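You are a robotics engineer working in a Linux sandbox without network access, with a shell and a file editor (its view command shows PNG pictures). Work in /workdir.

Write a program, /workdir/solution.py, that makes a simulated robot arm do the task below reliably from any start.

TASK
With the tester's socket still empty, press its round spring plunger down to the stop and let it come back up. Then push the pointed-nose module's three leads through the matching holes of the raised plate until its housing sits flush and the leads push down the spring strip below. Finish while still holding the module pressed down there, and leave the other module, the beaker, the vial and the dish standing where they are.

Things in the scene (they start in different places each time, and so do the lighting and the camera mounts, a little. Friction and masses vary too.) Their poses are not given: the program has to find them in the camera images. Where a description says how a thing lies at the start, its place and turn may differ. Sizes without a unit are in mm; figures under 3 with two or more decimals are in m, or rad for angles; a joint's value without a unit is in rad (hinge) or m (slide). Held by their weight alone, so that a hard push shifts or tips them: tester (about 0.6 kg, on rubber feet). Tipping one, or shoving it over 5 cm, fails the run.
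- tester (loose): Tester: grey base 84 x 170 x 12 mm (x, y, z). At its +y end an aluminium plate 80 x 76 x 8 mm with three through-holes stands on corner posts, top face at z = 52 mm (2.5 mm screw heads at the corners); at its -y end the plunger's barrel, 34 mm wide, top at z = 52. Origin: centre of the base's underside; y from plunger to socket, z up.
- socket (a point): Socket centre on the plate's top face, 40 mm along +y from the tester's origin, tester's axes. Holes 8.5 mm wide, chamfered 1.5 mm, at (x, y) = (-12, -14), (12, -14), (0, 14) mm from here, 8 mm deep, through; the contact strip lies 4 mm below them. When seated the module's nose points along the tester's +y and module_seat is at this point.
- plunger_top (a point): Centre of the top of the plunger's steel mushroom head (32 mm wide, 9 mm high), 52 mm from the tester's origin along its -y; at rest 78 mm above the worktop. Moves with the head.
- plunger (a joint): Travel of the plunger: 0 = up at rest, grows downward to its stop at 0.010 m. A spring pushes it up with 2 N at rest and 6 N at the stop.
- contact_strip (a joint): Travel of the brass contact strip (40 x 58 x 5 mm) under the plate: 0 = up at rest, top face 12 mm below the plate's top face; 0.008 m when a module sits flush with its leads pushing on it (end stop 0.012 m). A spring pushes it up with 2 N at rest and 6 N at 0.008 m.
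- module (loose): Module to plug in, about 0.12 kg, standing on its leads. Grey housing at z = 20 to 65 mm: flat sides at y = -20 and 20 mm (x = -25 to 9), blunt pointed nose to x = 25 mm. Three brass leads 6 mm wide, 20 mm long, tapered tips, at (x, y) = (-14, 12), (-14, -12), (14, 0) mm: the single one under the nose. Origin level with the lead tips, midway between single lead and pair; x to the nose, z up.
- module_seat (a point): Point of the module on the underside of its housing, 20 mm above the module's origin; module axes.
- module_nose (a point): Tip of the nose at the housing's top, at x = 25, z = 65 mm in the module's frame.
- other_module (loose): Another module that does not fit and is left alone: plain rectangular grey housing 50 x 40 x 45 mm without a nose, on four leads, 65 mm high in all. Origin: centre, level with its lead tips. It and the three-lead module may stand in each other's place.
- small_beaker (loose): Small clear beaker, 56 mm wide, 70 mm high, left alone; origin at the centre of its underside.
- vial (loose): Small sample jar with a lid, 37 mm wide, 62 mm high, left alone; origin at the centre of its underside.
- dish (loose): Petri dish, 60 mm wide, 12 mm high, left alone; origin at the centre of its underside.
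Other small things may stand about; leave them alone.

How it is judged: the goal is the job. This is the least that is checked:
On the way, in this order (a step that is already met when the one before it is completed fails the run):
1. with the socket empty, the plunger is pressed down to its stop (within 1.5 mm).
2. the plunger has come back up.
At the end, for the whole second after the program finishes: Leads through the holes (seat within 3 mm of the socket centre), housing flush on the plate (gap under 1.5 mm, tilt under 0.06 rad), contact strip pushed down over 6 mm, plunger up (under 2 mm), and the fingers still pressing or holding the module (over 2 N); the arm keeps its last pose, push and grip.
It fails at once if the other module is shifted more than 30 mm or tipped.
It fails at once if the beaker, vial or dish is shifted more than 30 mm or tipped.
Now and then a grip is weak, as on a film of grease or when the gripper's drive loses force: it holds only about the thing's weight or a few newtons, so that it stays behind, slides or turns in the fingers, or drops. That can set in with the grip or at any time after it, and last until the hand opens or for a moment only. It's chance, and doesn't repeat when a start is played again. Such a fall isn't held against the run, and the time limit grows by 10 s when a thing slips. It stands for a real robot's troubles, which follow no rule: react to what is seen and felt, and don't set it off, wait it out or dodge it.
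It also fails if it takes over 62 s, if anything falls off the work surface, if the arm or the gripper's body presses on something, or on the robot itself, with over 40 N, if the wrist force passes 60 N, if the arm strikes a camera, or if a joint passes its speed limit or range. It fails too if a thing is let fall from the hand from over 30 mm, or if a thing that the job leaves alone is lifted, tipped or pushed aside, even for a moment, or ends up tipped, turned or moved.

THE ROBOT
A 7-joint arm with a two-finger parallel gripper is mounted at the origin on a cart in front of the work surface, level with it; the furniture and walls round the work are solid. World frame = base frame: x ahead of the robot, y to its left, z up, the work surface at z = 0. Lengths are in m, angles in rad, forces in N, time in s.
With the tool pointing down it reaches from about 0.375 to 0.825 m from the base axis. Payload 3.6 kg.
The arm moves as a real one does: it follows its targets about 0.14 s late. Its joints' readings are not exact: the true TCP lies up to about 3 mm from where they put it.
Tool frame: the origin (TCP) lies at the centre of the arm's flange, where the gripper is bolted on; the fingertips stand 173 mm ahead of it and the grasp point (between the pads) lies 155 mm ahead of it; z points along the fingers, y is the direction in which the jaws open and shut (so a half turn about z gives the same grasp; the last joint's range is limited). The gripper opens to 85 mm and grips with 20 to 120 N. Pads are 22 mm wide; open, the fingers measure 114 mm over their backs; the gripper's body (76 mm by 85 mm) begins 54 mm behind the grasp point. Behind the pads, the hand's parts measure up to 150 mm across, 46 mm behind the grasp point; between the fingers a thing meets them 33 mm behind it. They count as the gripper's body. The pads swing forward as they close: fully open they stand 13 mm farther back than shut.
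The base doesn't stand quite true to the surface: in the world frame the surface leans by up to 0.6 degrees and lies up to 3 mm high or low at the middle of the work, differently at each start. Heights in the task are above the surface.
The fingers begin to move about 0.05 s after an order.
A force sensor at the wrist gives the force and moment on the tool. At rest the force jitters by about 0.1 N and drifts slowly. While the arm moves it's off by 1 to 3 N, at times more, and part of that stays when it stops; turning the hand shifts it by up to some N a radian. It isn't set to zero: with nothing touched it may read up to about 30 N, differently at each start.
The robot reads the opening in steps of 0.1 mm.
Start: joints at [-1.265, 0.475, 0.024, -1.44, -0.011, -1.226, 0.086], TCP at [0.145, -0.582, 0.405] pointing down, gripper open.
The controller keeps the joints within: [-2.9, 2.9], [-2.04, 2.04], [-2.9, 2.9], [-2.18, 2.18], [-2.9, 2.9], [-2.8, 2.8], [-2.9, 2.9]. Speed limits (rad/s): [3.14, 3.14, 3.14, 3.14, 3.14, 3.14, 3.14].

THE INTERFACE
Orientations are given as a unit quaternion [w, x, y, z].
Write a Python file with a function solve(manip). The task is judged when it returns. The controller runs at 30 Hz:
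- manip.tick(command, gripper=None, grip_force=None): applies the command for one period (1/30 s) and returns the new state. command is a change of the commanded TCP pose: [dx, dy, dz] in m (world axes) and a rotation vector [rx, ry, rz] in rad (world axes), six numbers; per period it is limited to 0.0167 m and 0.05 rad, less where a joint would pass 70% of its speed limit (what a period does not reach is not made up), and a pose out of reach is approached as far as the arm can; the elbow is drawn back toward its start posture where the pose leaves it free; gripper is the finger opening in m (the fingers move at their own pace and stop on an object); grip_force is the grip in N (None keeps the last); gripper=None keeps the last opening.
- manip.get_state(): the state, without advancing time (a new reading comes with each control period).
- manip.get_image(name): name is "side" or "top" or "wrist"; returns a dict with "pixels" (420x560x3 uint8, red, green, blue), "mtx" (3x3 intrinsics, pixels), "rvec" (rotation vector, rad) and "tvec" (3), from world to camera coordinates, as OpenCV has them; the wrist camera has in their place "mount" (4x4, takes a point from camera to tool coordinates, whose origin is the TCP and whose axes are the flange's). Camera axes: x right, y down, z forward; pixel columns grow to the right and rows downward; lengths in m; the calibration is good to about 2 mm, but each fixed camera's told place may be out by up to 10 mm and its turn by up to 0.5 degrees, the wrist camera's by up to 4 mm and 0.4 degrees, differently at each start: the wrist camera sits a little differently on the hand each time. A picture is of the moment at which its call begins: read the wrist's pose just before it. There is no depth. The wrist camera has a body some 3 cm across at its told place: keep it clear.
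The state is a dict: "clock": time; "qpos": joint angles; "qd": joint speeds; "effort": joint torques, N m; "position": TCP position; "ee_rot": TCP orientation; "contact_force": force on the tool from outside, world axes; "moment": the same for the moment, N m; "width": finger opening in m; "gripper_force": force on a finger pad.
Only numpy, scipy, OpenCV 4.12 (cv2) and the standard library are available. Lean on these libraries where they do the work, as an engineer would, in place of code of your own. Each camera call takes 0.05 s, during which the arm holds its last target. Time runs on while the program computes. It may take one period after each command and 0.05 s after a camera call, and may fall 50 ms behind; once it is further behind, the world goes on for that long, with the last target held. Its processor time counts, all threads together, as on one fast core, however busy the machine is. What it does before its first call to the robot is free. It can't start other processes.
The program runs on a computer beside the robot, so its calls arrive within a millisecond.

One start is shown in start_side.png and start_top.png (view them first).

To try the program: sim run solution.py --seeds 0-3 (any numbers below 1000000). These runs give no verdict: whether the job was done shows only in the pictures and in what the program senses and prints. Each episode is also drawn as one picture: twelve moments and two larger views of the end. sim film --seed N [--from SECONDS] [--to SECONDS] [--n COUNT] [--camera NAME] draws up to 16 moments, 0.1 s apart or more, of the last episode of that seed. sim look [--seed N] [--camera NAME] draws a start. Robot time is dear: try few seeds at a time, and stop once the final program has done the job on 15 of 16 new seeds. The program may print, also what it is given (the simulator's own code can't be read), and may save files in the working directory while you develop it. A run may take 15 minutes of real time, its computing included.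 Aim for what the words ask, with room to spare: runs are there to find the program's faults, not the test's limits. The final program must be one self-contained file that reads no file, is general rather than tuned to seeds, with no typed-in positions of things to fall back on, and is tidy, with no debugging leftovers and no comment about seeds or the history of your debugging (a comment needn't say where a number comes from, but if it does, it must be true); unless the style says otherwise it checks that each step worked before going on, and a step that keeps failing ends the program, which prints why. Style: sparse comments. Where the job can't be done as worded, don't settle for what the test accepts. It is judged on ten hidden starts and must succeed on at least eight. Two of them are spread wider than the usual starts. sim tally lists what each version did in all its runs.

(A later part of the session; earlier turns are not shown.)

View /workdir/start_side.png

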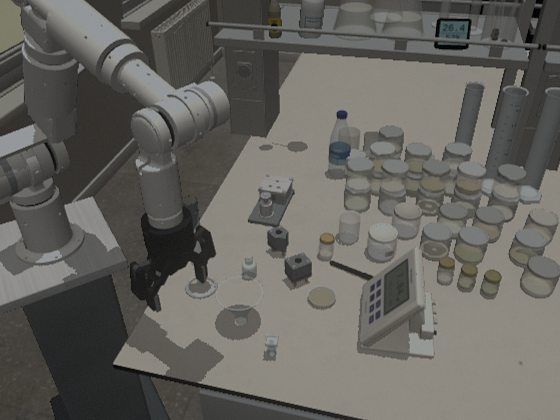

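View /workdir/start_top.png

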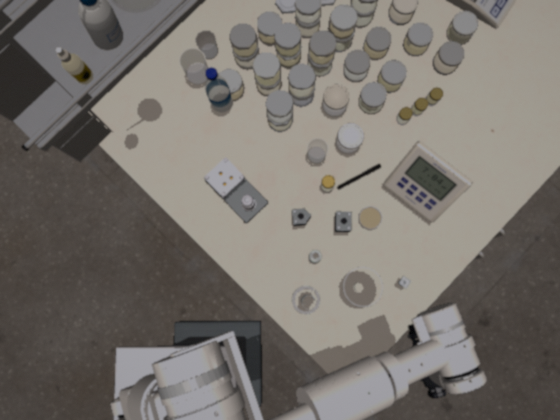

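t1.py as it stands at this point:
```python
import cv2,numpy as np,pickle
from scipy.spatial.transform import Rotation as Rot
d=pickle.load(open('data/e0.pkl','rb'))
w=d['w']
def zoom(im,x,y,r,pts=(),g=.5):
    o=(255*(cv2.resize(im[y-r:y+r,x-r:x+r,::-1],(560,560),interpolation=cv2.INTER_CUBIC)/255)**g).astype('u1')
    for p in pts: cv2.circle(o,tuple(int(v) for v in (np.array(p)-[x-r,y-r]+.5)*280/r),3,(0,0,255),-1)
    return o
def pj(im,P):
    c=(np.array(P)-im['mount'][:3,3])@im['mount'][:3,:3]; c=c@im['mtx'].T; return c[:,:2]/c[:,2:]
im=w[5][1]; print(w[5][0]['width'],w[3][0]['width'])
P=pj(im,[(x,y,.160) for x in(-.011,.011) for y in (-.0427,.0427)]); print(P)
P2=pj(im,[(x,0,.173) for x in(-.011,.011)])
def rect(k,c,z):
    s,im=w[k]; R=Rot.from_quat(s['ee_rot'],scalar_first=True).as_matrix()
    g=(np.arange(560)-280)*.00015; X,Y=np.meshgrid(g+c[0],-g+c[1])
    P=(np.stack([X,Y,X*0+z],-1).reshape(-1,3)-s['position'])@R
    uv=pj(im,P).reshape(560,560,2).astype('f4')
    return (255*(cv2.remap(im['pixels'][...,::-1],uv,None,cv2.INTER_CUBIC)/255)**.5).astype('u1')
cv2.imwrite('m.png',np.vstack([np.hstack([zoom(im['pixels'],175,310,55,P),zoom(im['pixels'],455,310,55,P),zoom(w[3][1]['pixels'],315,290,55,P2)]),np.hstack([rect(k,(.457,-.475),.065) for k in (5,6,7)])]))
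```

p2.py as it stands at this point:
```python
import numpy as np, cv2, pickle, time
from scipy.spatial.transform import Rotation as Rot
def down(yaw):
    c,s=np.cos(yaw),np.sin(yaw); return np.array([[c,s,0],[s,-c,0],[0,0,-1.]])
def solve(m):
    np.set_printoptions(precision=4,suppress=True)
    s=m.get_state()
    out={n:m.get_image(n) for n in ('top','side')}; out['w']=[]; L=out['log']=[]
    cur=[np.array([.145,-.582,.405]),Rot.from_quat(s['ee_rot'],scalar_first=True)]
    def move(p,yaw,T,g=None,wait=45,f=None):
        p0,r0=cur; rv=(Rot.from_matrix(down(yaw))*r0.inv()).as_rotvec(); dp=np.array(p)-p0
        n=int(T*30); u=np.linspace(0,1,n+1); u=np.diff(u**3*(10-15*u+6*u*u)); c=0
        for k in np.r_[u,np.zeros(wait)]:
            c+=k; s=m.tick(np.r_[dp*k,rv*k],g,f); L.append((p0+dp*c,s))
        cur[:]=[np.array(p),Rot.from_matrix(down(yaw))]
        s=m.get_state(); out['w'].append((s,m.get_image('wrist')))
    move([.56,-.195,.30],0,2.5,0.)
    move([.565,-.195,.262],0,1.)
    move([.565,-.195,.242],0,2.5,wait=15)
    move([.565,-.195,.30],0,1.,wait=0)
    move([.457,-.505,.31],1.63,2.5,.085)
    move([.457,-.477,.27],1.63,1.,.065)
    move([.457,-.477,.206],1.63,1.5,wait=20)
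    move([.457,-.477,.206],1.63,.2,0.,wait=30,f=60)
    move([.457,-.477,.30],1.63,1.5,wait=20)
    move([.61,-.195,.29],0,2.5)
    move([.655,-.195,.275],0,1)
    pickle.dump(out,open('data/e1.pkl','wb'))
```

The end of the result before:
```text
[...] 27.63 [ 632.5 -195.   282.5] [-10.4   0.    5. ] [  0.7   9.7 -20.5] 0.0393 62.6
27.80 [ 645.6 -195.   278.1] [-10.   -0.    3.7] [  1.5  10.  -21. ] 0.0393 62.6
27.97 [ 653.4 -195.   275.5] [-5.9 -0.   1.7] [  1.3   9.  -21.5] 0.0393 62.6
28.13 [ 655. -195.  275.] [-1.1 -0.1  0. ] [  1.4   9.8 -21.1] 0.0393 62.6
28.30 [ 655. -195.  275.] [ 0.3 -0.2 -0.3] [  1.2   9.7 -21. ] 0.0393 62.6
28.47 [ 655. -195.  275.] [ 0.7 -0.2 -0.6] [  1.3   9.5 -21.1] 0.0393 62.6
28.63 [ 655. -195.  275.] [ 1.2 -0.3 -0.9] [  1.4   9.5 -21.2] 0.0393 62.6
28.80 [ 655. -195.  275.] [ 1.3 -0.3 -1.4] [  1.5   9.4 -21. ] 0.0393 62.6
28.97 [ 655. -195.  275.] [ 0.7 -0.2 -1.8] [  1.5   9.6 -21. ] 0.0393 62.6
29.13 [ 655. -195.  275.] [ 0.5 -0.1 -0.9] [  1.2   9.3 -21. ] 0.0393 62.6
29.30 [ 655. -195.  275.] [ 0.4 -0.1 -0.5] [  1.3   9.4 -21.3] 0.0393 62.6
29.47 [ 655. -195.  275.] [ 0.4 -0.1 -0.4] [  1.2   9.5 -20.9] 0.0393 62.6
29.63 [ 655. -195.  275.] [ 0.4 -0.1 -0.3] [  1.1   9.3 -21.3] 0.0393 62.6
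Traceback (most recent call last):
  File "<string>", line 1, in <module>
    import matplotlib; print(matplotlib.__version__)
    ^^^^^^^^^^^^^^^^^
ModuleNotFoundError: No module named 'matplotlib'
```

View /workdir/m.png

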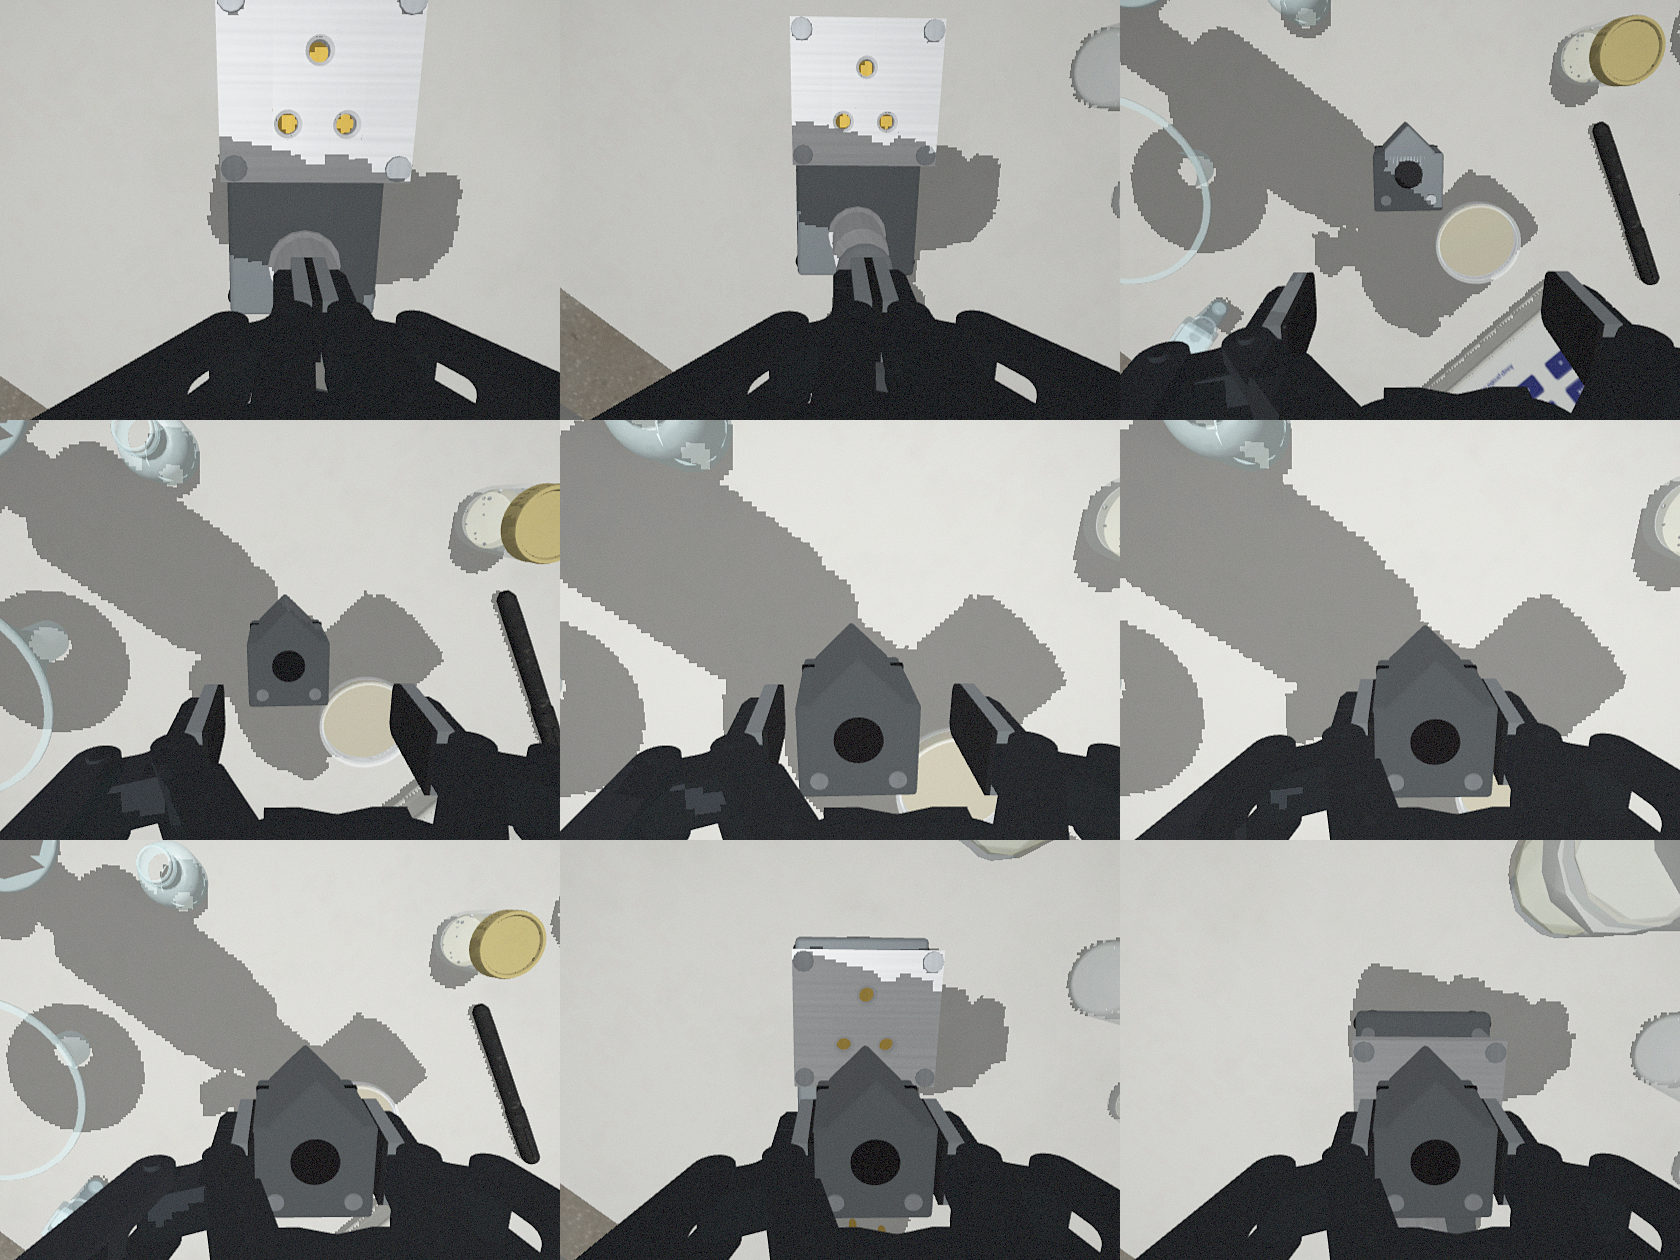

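```bash
cd /workdir; cat > vis.py <<'E'
"""Press the tester's plunger, then plug the three-lead module into the socket and hold it down.

Poses are 4x4 matrices. The tester's pose is that of its socket centre.
"""
from itertools import permutations

import cv2
import numpy as np
from scipy.spatial.transform import Rotation

cv2.setNumThreads(1)

PLATE_Z = 0.052
PLATE_THICKNESS = 0.008
PLATE = np.array([(-40, -38), (40, -38), (40, 38), (-40, 38)]) * 1e-3
HOLES = np.array([(-12, -14), (12, -14), (0, 14)]) * 1e-3
HOLE_RADIUS = 0.00425
CHAMFER = 0.0015
PLUNGER = np.array([0, -0.092, 0.026])
PLUNGER_TRAVEL = 0.010

LEAD_LENGTH = 0.020
MODULE_TOP = 0.065
HOUSING = np.array([(-25, -20), (9, -20), (9, -16), (25, 0), (9, 16), (9, 20), (-25, 20)]) * 1e-3
OTHER_HOUSING = np.array([(-25, -20), (25, -20), (25, 20), (-25, 20)]) * 1e-3
DISC_X = -0.004
DISC_RADIUS = 0.008
SCREWS = np.array([(-19, -13), (-19, 13)]) * 1e-3
OTHER_SCREWS = np.array([(-19, -13), (-19, 13), (19, -13), (19, 13)]) * 1e-3
SCREW_RADIUS = 0.003

GREY, BRASS = 0, 1


class Failure(Exception):
    pass


# ---------------------------------------------------------------- geometry

def pose(position=(0, 0, 0), rotvec=(0, 0, 0)):
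    T = np.eye(4)
    T[:3, :3] = cv2.Rodrigues(np.array(rotvec, float).ravel())[0]
    T[:3, 3] = np.ravel(position)
    return T


def upright(position, yaw):
    return pose(position, (0, 0, yaw))


def apply(T, points):
    return np.asarray(points) @ T[:3, :3].T + T[:3, 3]


def rotvec_of(T):
    return Rotation.from_matrix(T[:3, :3]).as_rotvec()


def yaw_of(T):
    return np.arctan2(T[1, 0], T[0, 0])


def wrap(angle):
    return (angle + np.pi) % (2 * np.pi) - np.pi


inv = np.linalg.inv


# ---------------------------------------------------------------- edge models
# An edge model is an array of rows: point (3), tangent (3), polarity, image channel.
# Polarity is +1 if the outside is brighter, -1 if it is darker and 0 if it may be either.

def edge_rows(points, tangents, polarity, channel=GREY):
    tags = np.tile((polarity, channel), (len(points), 1))
    return np.hstack([points, np.broadcast_to(tangents, points.shape), tags])


def segment(a, b, polarity=0, margin=0.002, spacing=0.0015):
    a, b = np.array(a), np.array(b)
    length = np.linalg.norm(b - a)
    tangent = (b - a) / length
    return edge_rows(a + np.arange(margin, length - margin, spacing)[:, None] * tangent, tangent, polarity)


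def circle(centre, radius, count, polarity, channel=GREY):
    a = np.arange(count) * 2 * np.pi / count
    c, s, o = np.cos(a), np.sin(a), np.zeros(count)
    return edge_rows(centre + radius * np.c_[c, s, o], np.c_[-s, c, o], polarity, channel)


def silhouette(outline, bottom, top, eye, spacing=0.0015):
    """Outline of a prism as seen from eye: the foot of the walls facing it and the rim of the others."""
    rows = []
    for a, b in zip(outline, np.roll(outline, -1, axis=0)):
        facing = np.dot((b[1] - a[1], a[0] - b[0]), eye[:2] - a) > 0
        z = bottom if facing else top
        rows.append(segment((*a, z), (*b, z), spacing=spacing))
    return np.vstack(rows)


def housing_edges(outline, disc_x, screws, eye):
    return np.vstack([silhouette(outline, LEAD_LENGTH, MODULE_TOP, eye),
                      circle((disc_x, 0, MODULE_TOP), DISC_RADIUS, 32, 1),
                      *[circle((*s, MODULE_TOP), SCREW_RADIUS, 12, -1) for s in screws]])


def module_edges(eye):
    return housing_edges(HOUSING, DISC_X, SCREWS, eye)


def other_module_edges(eye):
    return housing_edges(OTHER_HOUSING, 0, OTHER_SCREWS, eye)


def socket_edges(eye):
    """The plate's outline and the patch of brass strip that shows through each hole."""
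    rows = [silhouette(PLATE, -PLATE_THICKNESS, 0, eye, spacing=0.003)]
    for hole in HOLES:
        rim = circle((*hole, -CHAMFER), HOLE_RADIUS, 32, -1, BRASS)
        wall_seen = np.sum((rim[:, :2] - hole) * (eye[:2] - rim[:, :2]), axis=1) < 0
        rim[wall_seen, 2] = -PLATE_THICKNESS
        depth_ratio = (eye[2] - (-CHAMFER - PLATE_THICKNESS - rim[:, 2])) / (eye[2] - rim[:, 2])
        at_other_rim = eye[:2] + (rim[:, :2] - eye[:2]) * depth_ratio[:, None]
        rows.append(rim[np.linalg.norm(at_other_rim - hole, axis=1) < HOLE_RADIUS])
    return np.vstack(rows)


# ---------------------------------------------------------------- vision

def sample(image, uv):
    flat = uv.reshape(-1, uv.shape[-2], 2).astype(np.float32)
    out = cv2.remap(image, flat, None, cv2.INTER_LINEAR, borderMode=cv2.BORDER_REPLICATE)
    return out.reshape(uv.shape[:-1] + image.shape[2:])


class View:
    def __init__(self, image, camera, hand=None):
        self.K = np.array(image["mtx"])
        self.camera = camera
        self.hand = hand
        rgb = cv2.GaussianBlur(image["pixels"].astype(np.float32), (0, 0), 0.7)
        self.grey = rgb.mean(axis=2)
        self.brass = (rgb[..., 0] - rgb[..., 2]) / (rgb[..., 0] + rgb[..., 2] + 20)
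        self.log = np.log(self.grey + 15)
        self.gradient = np.dstack(np.gradient(self.log)[::-1])

    def eye(self, T):
        return apply(inv(T), self.camera[:3, 3])

    def project(self, points):
        p = apply(inv(self.camera), points) @ self.K.T
        return p[..., :2] / p[..., 2:]

    def on_plane(self, uv, z):
        ray = self.camera[:3, :3] @ inv(self.K) @ (*uv, 1)
        return self.camera[:3, 3] + ray * (z - self.camera[2, 3]) / ray[2]

    def rectify(self, image, centre, half, step):
        """Resamples the image on a level square about centre; returns it and its grid of points."""
        g = np.arange(-half, half, step)
        x, y = np.meshgrid(g, g)
        grid = np.dstack([x, y, 0 * x]) + centre
        return sample(image, self.project(grid)), grid

    def project_edges(self, edges, poses):
        """Pixel positions and outward normals of a model's edges, for one pose or a stack of them."""
        turn, shift = np.swapaxes(poses[..., :3, :3], -1, -2), poses[..., None, :3, 3]
        uv = self.project(edges[:, :3] @ turn + shift)
        along = self.project((edges[:, :3] + 1e-4 * edges[:, 3:6]) @ turn + shift) - uv
        along /= np.linalg.norm(along, axis=-1, keepdims=True) + 1e-12
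        return uv, along[..., ::-1] * (-1, 1)

    def match(self, model, poses):
        """The best of the given poses and its score: the share of the model's edges seen in the image."""
        poses = np.array(poses)
        edges = model(self.eye(poses[len(poses) // 2]))
        uv, normal = self.project_edges(edges, poses)
        gradient = sample(self.gradient, uv)
        across = np.sum(gradient * normal, axis=-1)
        across = np.where(edges[:, 6] == 0, np.abs(across), across * edges[:, 6])
        size = np.linalg.norm(gradient, axis=-1)
        score = np.mean(np.maximum(across, 0) ** 3 / (size + 0.02) ** 3, axis=-1)
        return poses[np.argmax(score)], score.max()

    def find_edges(self, edges, uv, normal, reach):
        """Offset along each normal to the nearest strong edge, and whether there is one."""
        steps = np.arange(-reach - 1, reach + 1.1, 0.5)
        line = uv[:, None] + steps[:, None] * normal[:, None]
        grey = sample(self.grey, line)
        profile = np.where(edges[:, 7:] == BRASS, sample(self.brass, line), grey / (grey.mean(1)[:, None] + 15))
        slope = profile[:, 2:] - profile[:, :-2]
        slope = np.where(edges[:, 6:7] == 0, np.abs(slope), slope * edges[:, 6:7])
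        before, mid, after = slope[:, :-2], slope[:, 1:-1], slope[:, 2:]
        peaks = (mid >= before) & (mid > after) & (mid > 0.025)
        strength = np.sqrt(np.abs(mid)) * np.exp(-(steps[2:-2] / reach) ** 2) * peaks
        i, k = np.arange(len(uv)), np.argmax(strength, axis=1)
        a, b, c = before[i, k], mid[i, k], after[i, k]
        offset = steps[2:-2][k] + 0.25 * (c - a) / np.maximum(2 * b - a - c, 1e-6)
        inside = np.all((uv > 2) & (uv < np.array(self.grey.shape[::-1]) - 3), axis=1)
        return offset, peaks[i, k] & inside

    def fit(self, model, guess, sigma):
        """Robust edge fit of a pose near guess; sigma is the prior spread of its shift and turn.

        Returns the pose and the share of the model's edges that agree with it.
        """
        x, prior = np.zeros(6), np.diag(1 / np.square(sigma))
        for reach in (6, 4, 3, 2, 2):
            T = guess @ pose(x[:3], x[3:])
            edges = model(self.eye(T))
            uv, normal = self.project_edges(edges, T)
            offset, found = self.find_edges(edges, uv, normal, reach)
            nudged = np.array([guess @ pose(y[:3], y[3:]) for y in x + 1e-5 * np.eye(6)])
            J = np.sum((self.project_edges(edges, nudged)[0] - uv) * normal, axis=-1).T / 1e-5
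            dx = np.zeros(6)
            for _ in range(6):
                weight = found / (1 + ((offset - J @ dx) / (0.25 * reach)) ** 2)
                dx = np.linalg.solve(J.T * weight @ J + prior, J.T * weight @ offset - prior @ x)
            x += dx
        self.dbg = (edges, uv, normal, offset, found)
        return guess @ pose(x[:3], x[3:]), np.mean(found & (np.abs(offset - J @ dx) < 0.8))


STANDING = (0.01, 0.01, 0.005, 0.003, 0.003, 0.1)


def peaks_of(response, count, radius):
    response = response.copy()
    for _ in range(count):
        _, value, _, (col, row) = cv2.minMaxLoc(response)
        cv2.circle(response, (col, row), radius, -1e9, -1)
        yield value, row, col


def find_modules(view, centre, half, step, count):
    """Upright modules about centre, as (score, margin over the four-lead model, pose), likeliest first."""
    image, grid = view.rectify(view.log, (*centre[:2], centre[2] + MODULE_TOP), half, step)
    inner = cv2.GaussianBlur(image, (0, 0), 0.4 * DISC_RADIUS / step)
    ring = circle((0, 0, 0), 1.5 * DISC_RADIUS / step, 12, 0)[:, :2].round().astype(int)
    surround = np.sort([np.roll(image, shift, (0, 1)) for shift in ring], axis=0)[1]
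    found = []
    for contrast, row, col in peaks_of(surround - inner, count, int(0.025 / step)):
        if contrast < 0.1:
            break
        axis = grid[row, col] - (0, 0, MODULE_TOP)
        best = []
        for model, disc_x in ((module_edges, DISC_X), (other_module_edges, 0)):
            offset = pose((-disc_x, 0, 0))
            T, _ = view.match(model, [upright(axis, a) @ offset for a in np.arange(0, 2 * np.pi, 0.08)])
            near = (-step, -step / 2, 0, step / 2, step)
            best.append(view.match(model, [T @ upright((x, y, 0), a)
                                           for x in near for y in near for a in (-0.05, 0, 0.05)]))
        found.append((best[0][1], best[0][1] - best[1][1], best[0][0]))
    return sorted(found, key=lambda f: -f[0] - f[1])


def find_testers(view, centre, half, count):
    """Likely socket poses in the overhead picture, by correlation with a sketch of the tester."""
    step, reach = 0.004, 26
    image, grid = view.rectify(view.log, (*centre[:2], 0.03), half, step)
    u, v = np.meshgrid(*[np.arange(-reach, reach + 1) * step] * 2)
    yaws = np.arange(0, 2 * np.pi, np.pi / 24)
    scores = []
    for yaw in yaws:
        x, y = u * np.cos(yaw) + v * np.sin(yaw), v * np.cos(yaw) - u * np.sin(yaw)
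        sketch = np.zeros(u.shape, np.float32)
        sketch[(np.abs(x) < 0.040) & (y > -0.082) & (y < 0)] = -1
        sketch[(np.abs(x) < 0.040) & (y > 0) & (y < 0.078)] = 0.25
        sketch[np.hypot(x, y + 0.052) < 0.017] = -0.3
        scores.append(cv2.matchTemplate(image, sketch, cv2.TM_CCOEFF_NORMED))
    scores = np.array(scores)
    for value, row, col in peaks_of(scores.max(axis=0), count, 8):
        origin = grid[row + reach, col + reach]
        yield upright((*origin[:2], PLATE_Z), yaws[scores[:, row, col].argmax()]) @ pose((0, 0.040, 0)), value


def find_socket(view, guess):
    """The socket's pose from the three brass spots near guess, or None."""
    z = guess[2, 3] - (CHAMFER + PLATE_THICKNESS) / 2
    mask = (view.brass - cv2.blur(view.brass, (61, 61)) > 0.15).astype(np.uint8)
    _, _, stats, centroids = cv2.connectedComponentsWithStats(mask)
    spots = [view.on_plane(c, z)[:2] for c, s in zip(centroids[1:], stats[1:]) if 20 < s[4] < 700]
    spots = sorted(spots, key=lambda p: np.linalg.norm(p - guess[:2, 3]))[:7]
    holes = HOLES @ (1, 1j)
    best, least = None, 0.0013
    for triple in permutations(spots, 3):
        seen = np.array(triple) @ (1, 1j)
        turn = np.exp(1j * np.angle(np.vdot(holes - holes.mean(), seen - seen.mean())))
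        centre = np.mean(seen - turn * holes)
        error = np.abs(seen - turn * holes - centre).mean()
        if error < least:
            best, least = upright((centre.real, centre.imag, guess[2, 3]), np.angle(turn)), error
    if best is None:
        return None
    T, support = view.fit(socket_edges, best, STANDING)
    view.sup = support
    return T if support > 0.4 else None
E
cat > t2.py <<'E'
from vis import *
import vis,pickle,time
np.set_printoptions(precision=4,suppress=True,linewidth=200)
def wv(s,im):
    H=pose(s['position'],Rotation.from_quat(s['ee_rot'],scalar_first=True).as_rotvec()); return View(im,H@im['mount'],H)
def draw(v,size=420):
    e,uv,n,o,f=v.dbg; c=(uv.max(0)+uv.min(0))/2; r=(uv.max(0)-uv.min(0)).max()/2+10; k=size/2/r
    M=np.array([[k,0,size/2-k*c[0]],[0,k,size/2-k*c[1]]])
    im=cv2.cvtColor((255*(cv2.warpAffine(v.grey,M,(size,size))/255)**.6).astype('u1'),cv2.COLOR_GRAY2BGR)
    for p,oo,ff in zip(uv,o,f): cv2.circle(im,tuple(int(round(x)) for x in M@(*p,1)),2,(0,255,0) if ff and abs(oo)<.8 else (0,0,255),-1)
    return im
def tile(ims,n=4):
    ims=ims+[ims[0]*0]*(-len(ims)%n); cv2.imwrite('m.png',np.vstack([np.hstack(ims[i:i+n]) for i in range(0,len(ims),n)]))
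if __name__=='__main__':
    d=pickle.load(open('data/e0.pkl','rb')); e=pickle.load(open('data/e1.pkl','rb'))
    top=View(d['top'],inv(pose(d['top']['tvec'],d['top']['rvec'])))
    t=time.time(); ts=list(find_testers(top,(.55,-.28,0),.45,3)); print(time.time()-t)
    for T,v in ts: print(v,T[:3,3],yaw_of(T))
    t=time.time(); ms=find_modules(top,(.55,-.28,0),.42,.002,10); print(time.time()-t)
    for a,b,T in ms: print(a,b,T[:3,3],yaw_of(T))
    ims=[]
    for w in [d['w'][i] for i in (0,1,2,3)]+[e['w'][i] for i in (0,2,3,9)]:
        v=wv(*w); t=time.time(); T=find_socket(v,ts[0][0]); print(time.time()-t,T is not None and (T[:3,3],rotvec_of(T),v.sup)); 
        if T is not None: ims.append(draw(v))
    for w in [d['w'][i] for i in (0,5,6,7)]+[e['w'][i] for i in (4,5,6)]:
        v=wv(*w); t=time.time(); f=find_modules(v,ms[0][2][:3,3],.05,.001,2); T,q=v.fit(module_edges,f[0][2],STANDING); print(time.time()-t,[x[:2] for x in f],T[:3,3],rotvec_of(T),q); ims.append(draw(v))
    G=inv(v.hand)@T; G[1,3]=0
    for i in (7,8,9,10):
        v=wv(*e['w'][i]); T,q=v.fit(module_edges,v.hand@G,(.005,.005,.005,.01,.1,.02)); T=inv(v.hand)@T; print(T[:3,3],rotvec_of(pose((0,0,0),(np.pi,0,0))@T),q)
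    ims.append(draw(v))
    tile(ims)
E
python3 t2.py
```

View /workdir/m.png

```text
0.04443478584289551
0.7832092046737671 [ 0.3746 -0.538   0.052 ] -2.0943951023931957
0.7601519227027893 [ 0.656 -0.202  0.052] -1.5707963267948968
0.7415685653686523 [ 0.3746 -0.454   0.052 ] -1.0471975511965985
0.16771483421325684
0.599849933047844 0.19084514393518015 [ 0.4576 -0.47    0.    ] 1.63
0.32813021615330007 0.112996564063429 [ 0.5417 -0.6519  0.    ] 0.6699999999999999
0.32426923605494135 0.048809592452875694 [ 0.5695 -0.5938  0.    ] 0.8500000000000001
0.30295114095506853 0.011457788357249754 [ 0.5431 -0.6242  0.    ] -2.3131853071795865
0.37442099488975916 -0.09130115897748325 [ 0.454  -0.2016  0.    ] 2.99
0.18066492287554067 0.04037217596336942 [ 0.5881 -0.4411  0.    ] 1.47
0.173818128799701 0.007380198112661385 [ 0.5233 -0.6813  0.    ] -0.6531853071795866
0.14137983247403707 0.038721302001777466 [ 0.6666 -0.2461  0.    ] 0.45000000000000007
0.1428456596319943 0.016281559957976227 [ 0.6416 -0.5449  0.    ] -0.713185307179586
0.164555250580661 -0.009489160045959982 [ 0.659  -0.2019  0.    ] -3.1131853071795863
0.00827789306640625 (array([ 0.6392, -0.1998,  0.0541]), array([-0.0002, -0.0001, -1.5818]), np.float64(0.9402173913043478))
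0.009577274322509766 (array([ 0.6401, -0.2016,  0.0548]), array([ 0.0005,  0.0003, -1.5795]), np.float64(0.9682539682539683))
0.008161544799804688 (array([ 0.6401, -0.2022,  0.0548]), array([ 0.0008,  0.0003, -1.5775]), np.float64(0.9273743016759777))
0.00944662094116211 (array([ 0.64  , -0.202 ,  0.0544]), array([ 0.0004, -0.0005, -1.5792]), np.float64(0.9513513513513514))
0.008291482925415039 (array([ 0.6401, -0.2015,  0.0546]), array([ 0.0003,  0.0005, -1.5781]), np.float64(0.8697916666666666))
0.008612632751464844 (array([ 0.6401, -0.2019,  0.0547]), array([ 0.0006,  0.0007, -1.5771]), np.float64(0.8191489361702128))
0.008823394775390625 (array([ 0.637 , -0.201 ,  0.0548]), array([ 0.0007,  0.0006, -1.5823]), np.float64(0.9427083333333334))
0.009071111679077148 (array([ 0.637 , -0.2014,  0.0547]), array([ 0.0006, -0.0003, -1.5828]), np.float64(0.8756756756756757))
0.03431248664855957 [(np.float64(0.738676526965688), np.float64(0.33528817526333893)), (np.float64(0.09834967537374156), np.float64(0.009080051625024843))] [ 0.4489 -0.4735 -0.0037] [0.0001 0.0009 1.6506] 0.8493150684931506
0.02194833755493164 [(np.float64(0.6850673206210602), np.float64(0.36355192904545114))] [ 0.448  -0.4726 -0.0026] [-0.      0.0001  1.6428] 0.7671232876712328
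0.037171125411987305 [(np.float64(0.7561709472516579), np.float64(0.405738715393023)), (np.float64(0.10265384682748162), np.float64(-0.005307427688625382))] [ 0.4527 -0.4739 -0.0007] [-0.0022  0.0001  1.6491] 0.9315068493150684
0.023329973220825195 [(np.float64(0.7444152347088151), np.float64(0.38356467674171196))] [ 0.4541 -0.4725 -0.0007] [-0.0002  0.0033  1.6425] 0.910958904109589
0.020819902420043945 [(np.float64(0.3827609424615419), np.float64(0.1313861200753586))] [ 0.4488 -0.4765 -0.0004] [-0.0005  0.0005  3.0802] 0.4178082191780822
0.03542327880859375 [(np.float64(0.7556008065798566), np.float64(0.4718374998222564)), (np.float64(0.12266002864358787), np.float64(0.03336699002361744))] [ 0.4528 -0.4735 -0.0004] [-0.0017  0.002   1.6483] 0.9452054794520548
0.022493839263916016 [(np.float64(0.685337017442749), np.float64(0.37677249710115196))] [ 0.4531 -0.474  -0.0007] [-0.0013  0.0018  1.6473] 0.8082191780821918
[0.0001 0.0012 0.2062] [0.0029 0.0233 0.006 ] 0.6986301369863014
[-0.      0.0012  0.2062] [0.0018 0.027  0.0059] 0.773972602739726
[-0.0002  0.0012  0.2062] [0.0028 0.0254 0.0044] 0.7602739726027398
[-0.0001  0.0012  0.2063] [0.0027 0.022  0.0051] 0.7191780821917808
```

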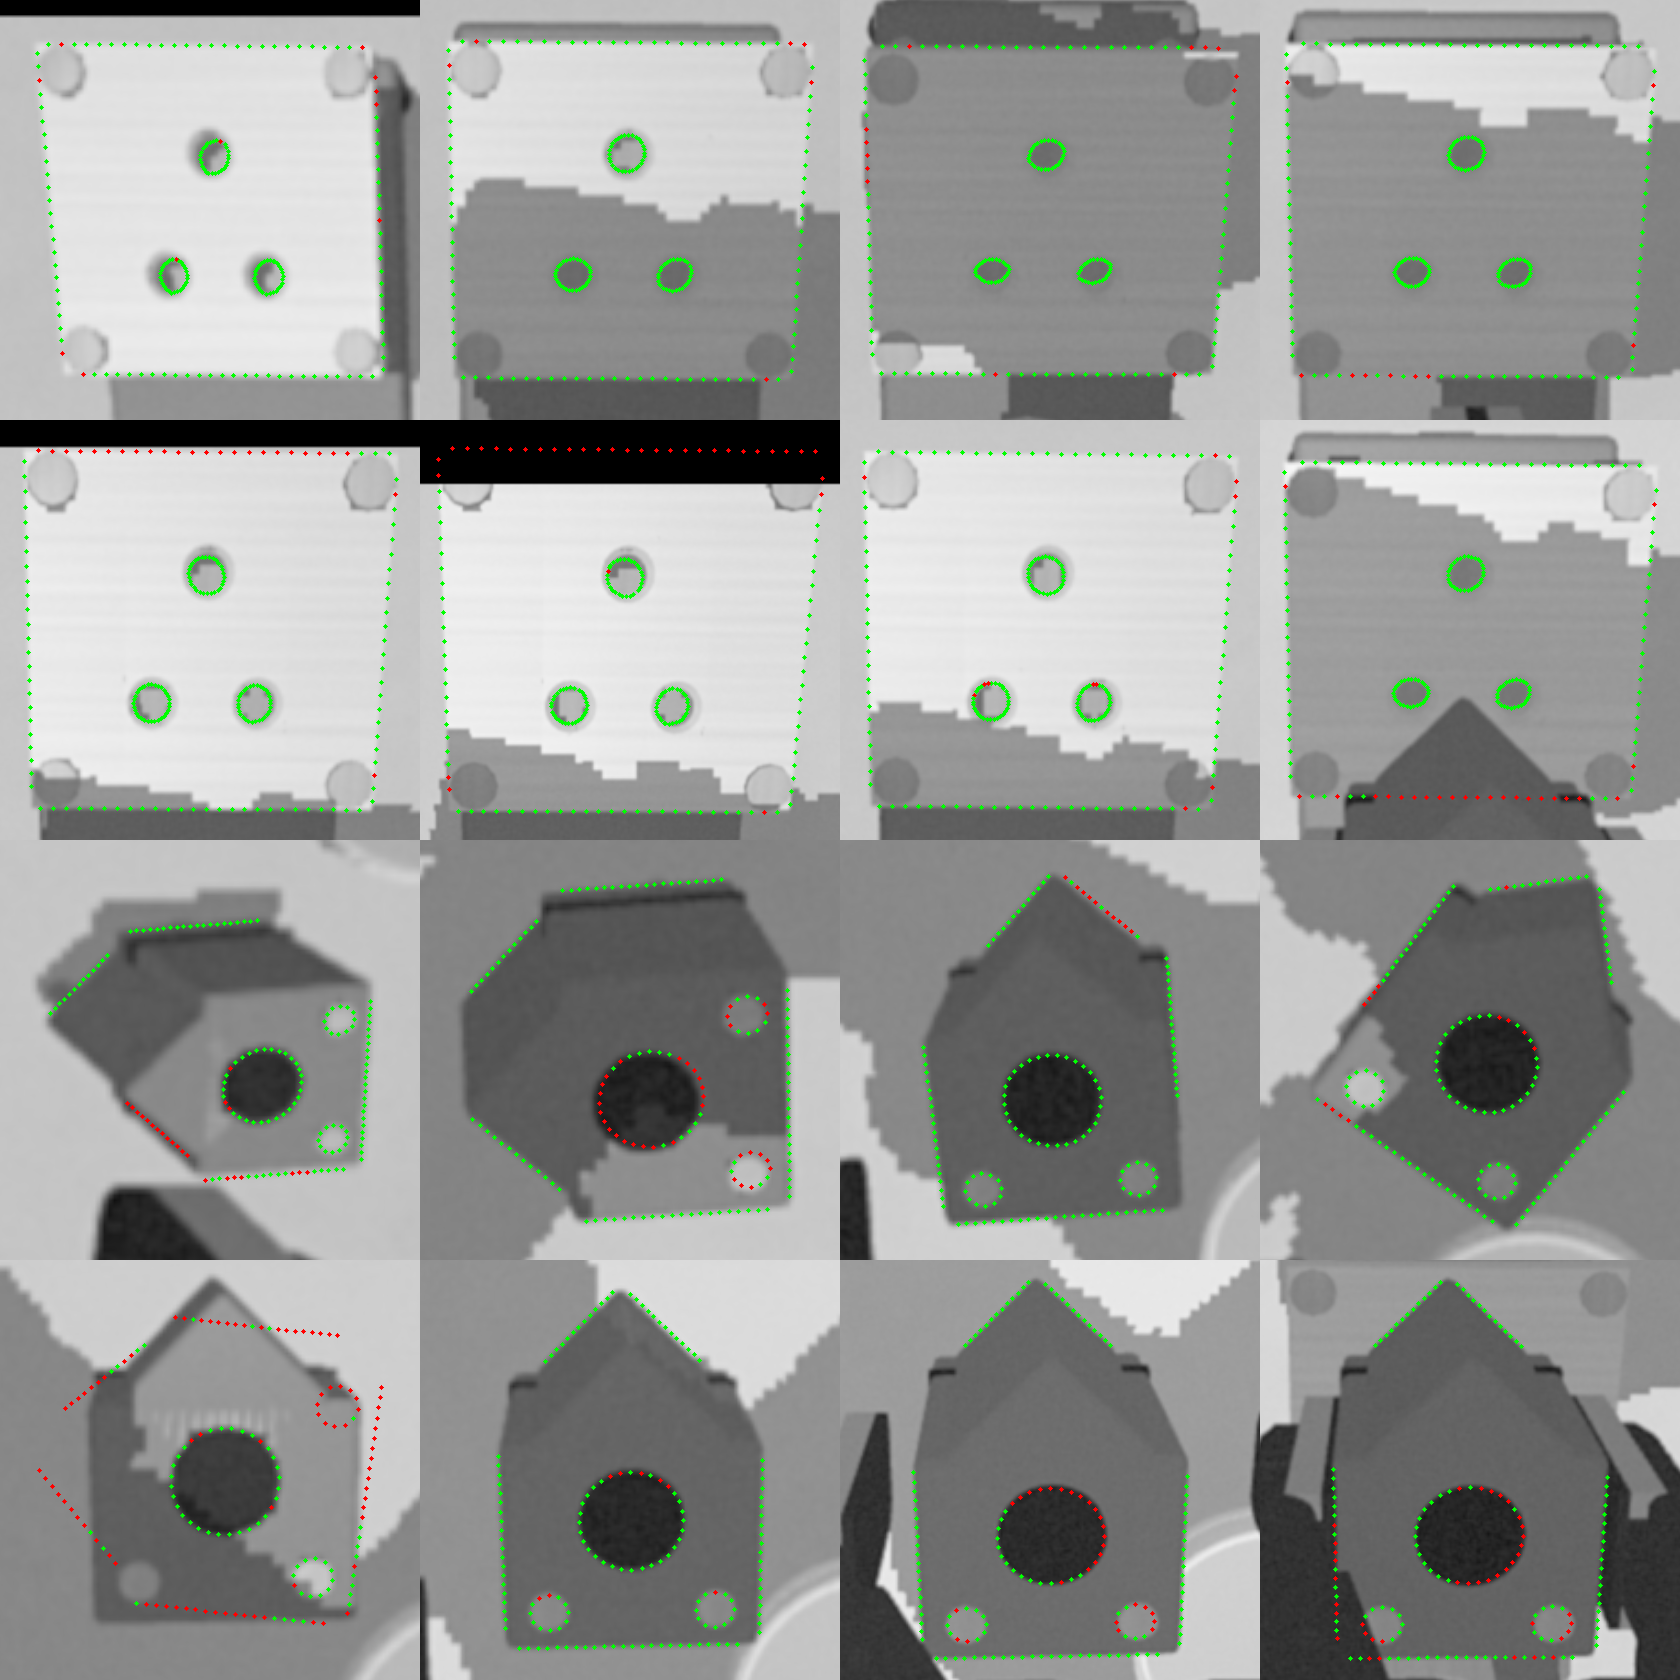

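```bash
cd /workdir; cat > t3.py <<'E'
from t2 import *
from scipy.optimize import least_squares
d=pickle.load(open('data/e0.pkl','rb')); e=pickle.load(open('data/e1.pkl','rb'))
def model(g,eye):
    dx,dz,dr,sx,sy,sz,sr,nw,nt,grow=np.array(g)*1e-3
    H=HOUSING.copy(); H[2,1]=-nw;H[4,1]=nw;H[3,0]=nt
    H0=HOUSING; rows=[]
    for i in range(7):
        a,b=H0[i],H0[(i+1)%7]; n=len(segment((*a,0),(*b,0)))
        facing=np.dot((b[1]-a[1],a[0]-b[0]),eye[:2]-a)>0; z=.02 if facing else .065
        if n<3: continue
        a,b=np.r_[H[i],z],np.r_[H[(i+1)%7],z]; t=(b-a)/np.linalg.norm(b-a)
        rows.append(edge_rows(a+np.linspace(.1,.9,n)[:,None]*(b-a)+grow*np.array([t[1],-t[0],0]),t,0))
    return np.vstack(rows+[circle((dx,0,dz),dr,32,1),circle((sx,sy,sz),sr,12,-1),circle((sx,-sy,sz),sr,12,-1)])
g=np.array([-4,65,8,-19,13,65,3,16,25,0.])
V=[wv(*w) for w in [d['w'][i] for i in (0,5,6,7)]+[e['w'][i] for i in (4,5,6)]]
Ts=[upright(p,1.647) for p in [(.4489,-.4735,-.003),(.448,-.4726,-.002),(.4527,-.4739,0),(.4541,-.4725,0),(.4528,-.4735,0),(.4528,-.4735,0),(.4528,-.4735,0)]]
for fixgrow in (1,0):
  for it in range(3):
    obs=[]
    for i,v in enumerate(V):
        Ts[i],q=v.fit(lambda eye:model(g,eye),upright(Ts[i][:3,3],yaw_of(Ts[i])),STANDING); ed,uv,n,o,f=v.dbg; obs.append((uv+n*o[:,None],n,f,v.eye(Ts[i])))
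    def res(x):
        r=[x[9:10]*100*fixgrow]
        for i,v in enumerate(V):
            y=x[10+6*i:16+6*i]*1e-3; p,n,f,eye=obs[i]
            uv,_=v.project_edges(model(x[:10],eye),Ts[i]@pose(y[:3],y[3:])); r+=[(((uv-p)*n).sum(1))[f],y[3:5]/.01*.3]
        return np.concatenate(r)
    s=least_squares(res,np.r_[g,np.zeros(42)],loss='cauchy',f_scale=.4); g=s.x[:10]
  print(g,np.median(abs(s.fun))); print(np.array([np.r_[T[:3,3],rotvec_of(T)] for T in Ts]))
E
python3 t3.py
```

```text
[ -3.0327  66.8942   8.0721 -18.0459  13.0055  66.7557   3.0081  15.7848  24.737    0.0002] 0.13007847937411834
[[ 0.4481 -0.4754 -0.0072  0.0006  0.0011  1.6433]
 [ 0.4485 -0.4725 -0.0017  0.0018  0.0017  1.649 ]
 [ 0.4527 -0.4737 -0.0005 -0.0005  0.0006  1.6496]
 [ 0.454  -0.4724 -0.0002  0.0004  0.0012  1.6441]
 [ 0.4524 -0.4731  0.      0.0006  0.0004  1.6457]
 [ 0.4528 -0.4735 -0.0005 -0.0004  0.0014  1.6485]
 [ 0.4531 -0.4737 -0.0005 -0.0019  0.0032  1.647 ]]
[ -2.9597  66.835    8.4025 -18.5549  13.519   66.7934   3.1281  15.945   24.9219   0.7804] 0.12146154372460943
[[ 0.4441 -0.4807 -0.0177  0.0007  0.0008  1.6366]
 [ 0.4452 -0.4735 -0.0088  0.0012  0.0007  1.6469]
 [ 0.4521 -0.4771 -0.0084  0.      0.0003  1.6506]
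 [ 0.455  -0.4747 -0.0082  0.0009  0.0014  1.6454]
 [ 0.4528 -0.4747 -0.0083  0.0008  0.0006  1.6455]
 [ 0.4531 -0.476  -0.007   0.0008  0.0008  1.6492]
 [ 0.4534 -0.4761 -0.0044  0.0001  0.0024  1.6473]]
```

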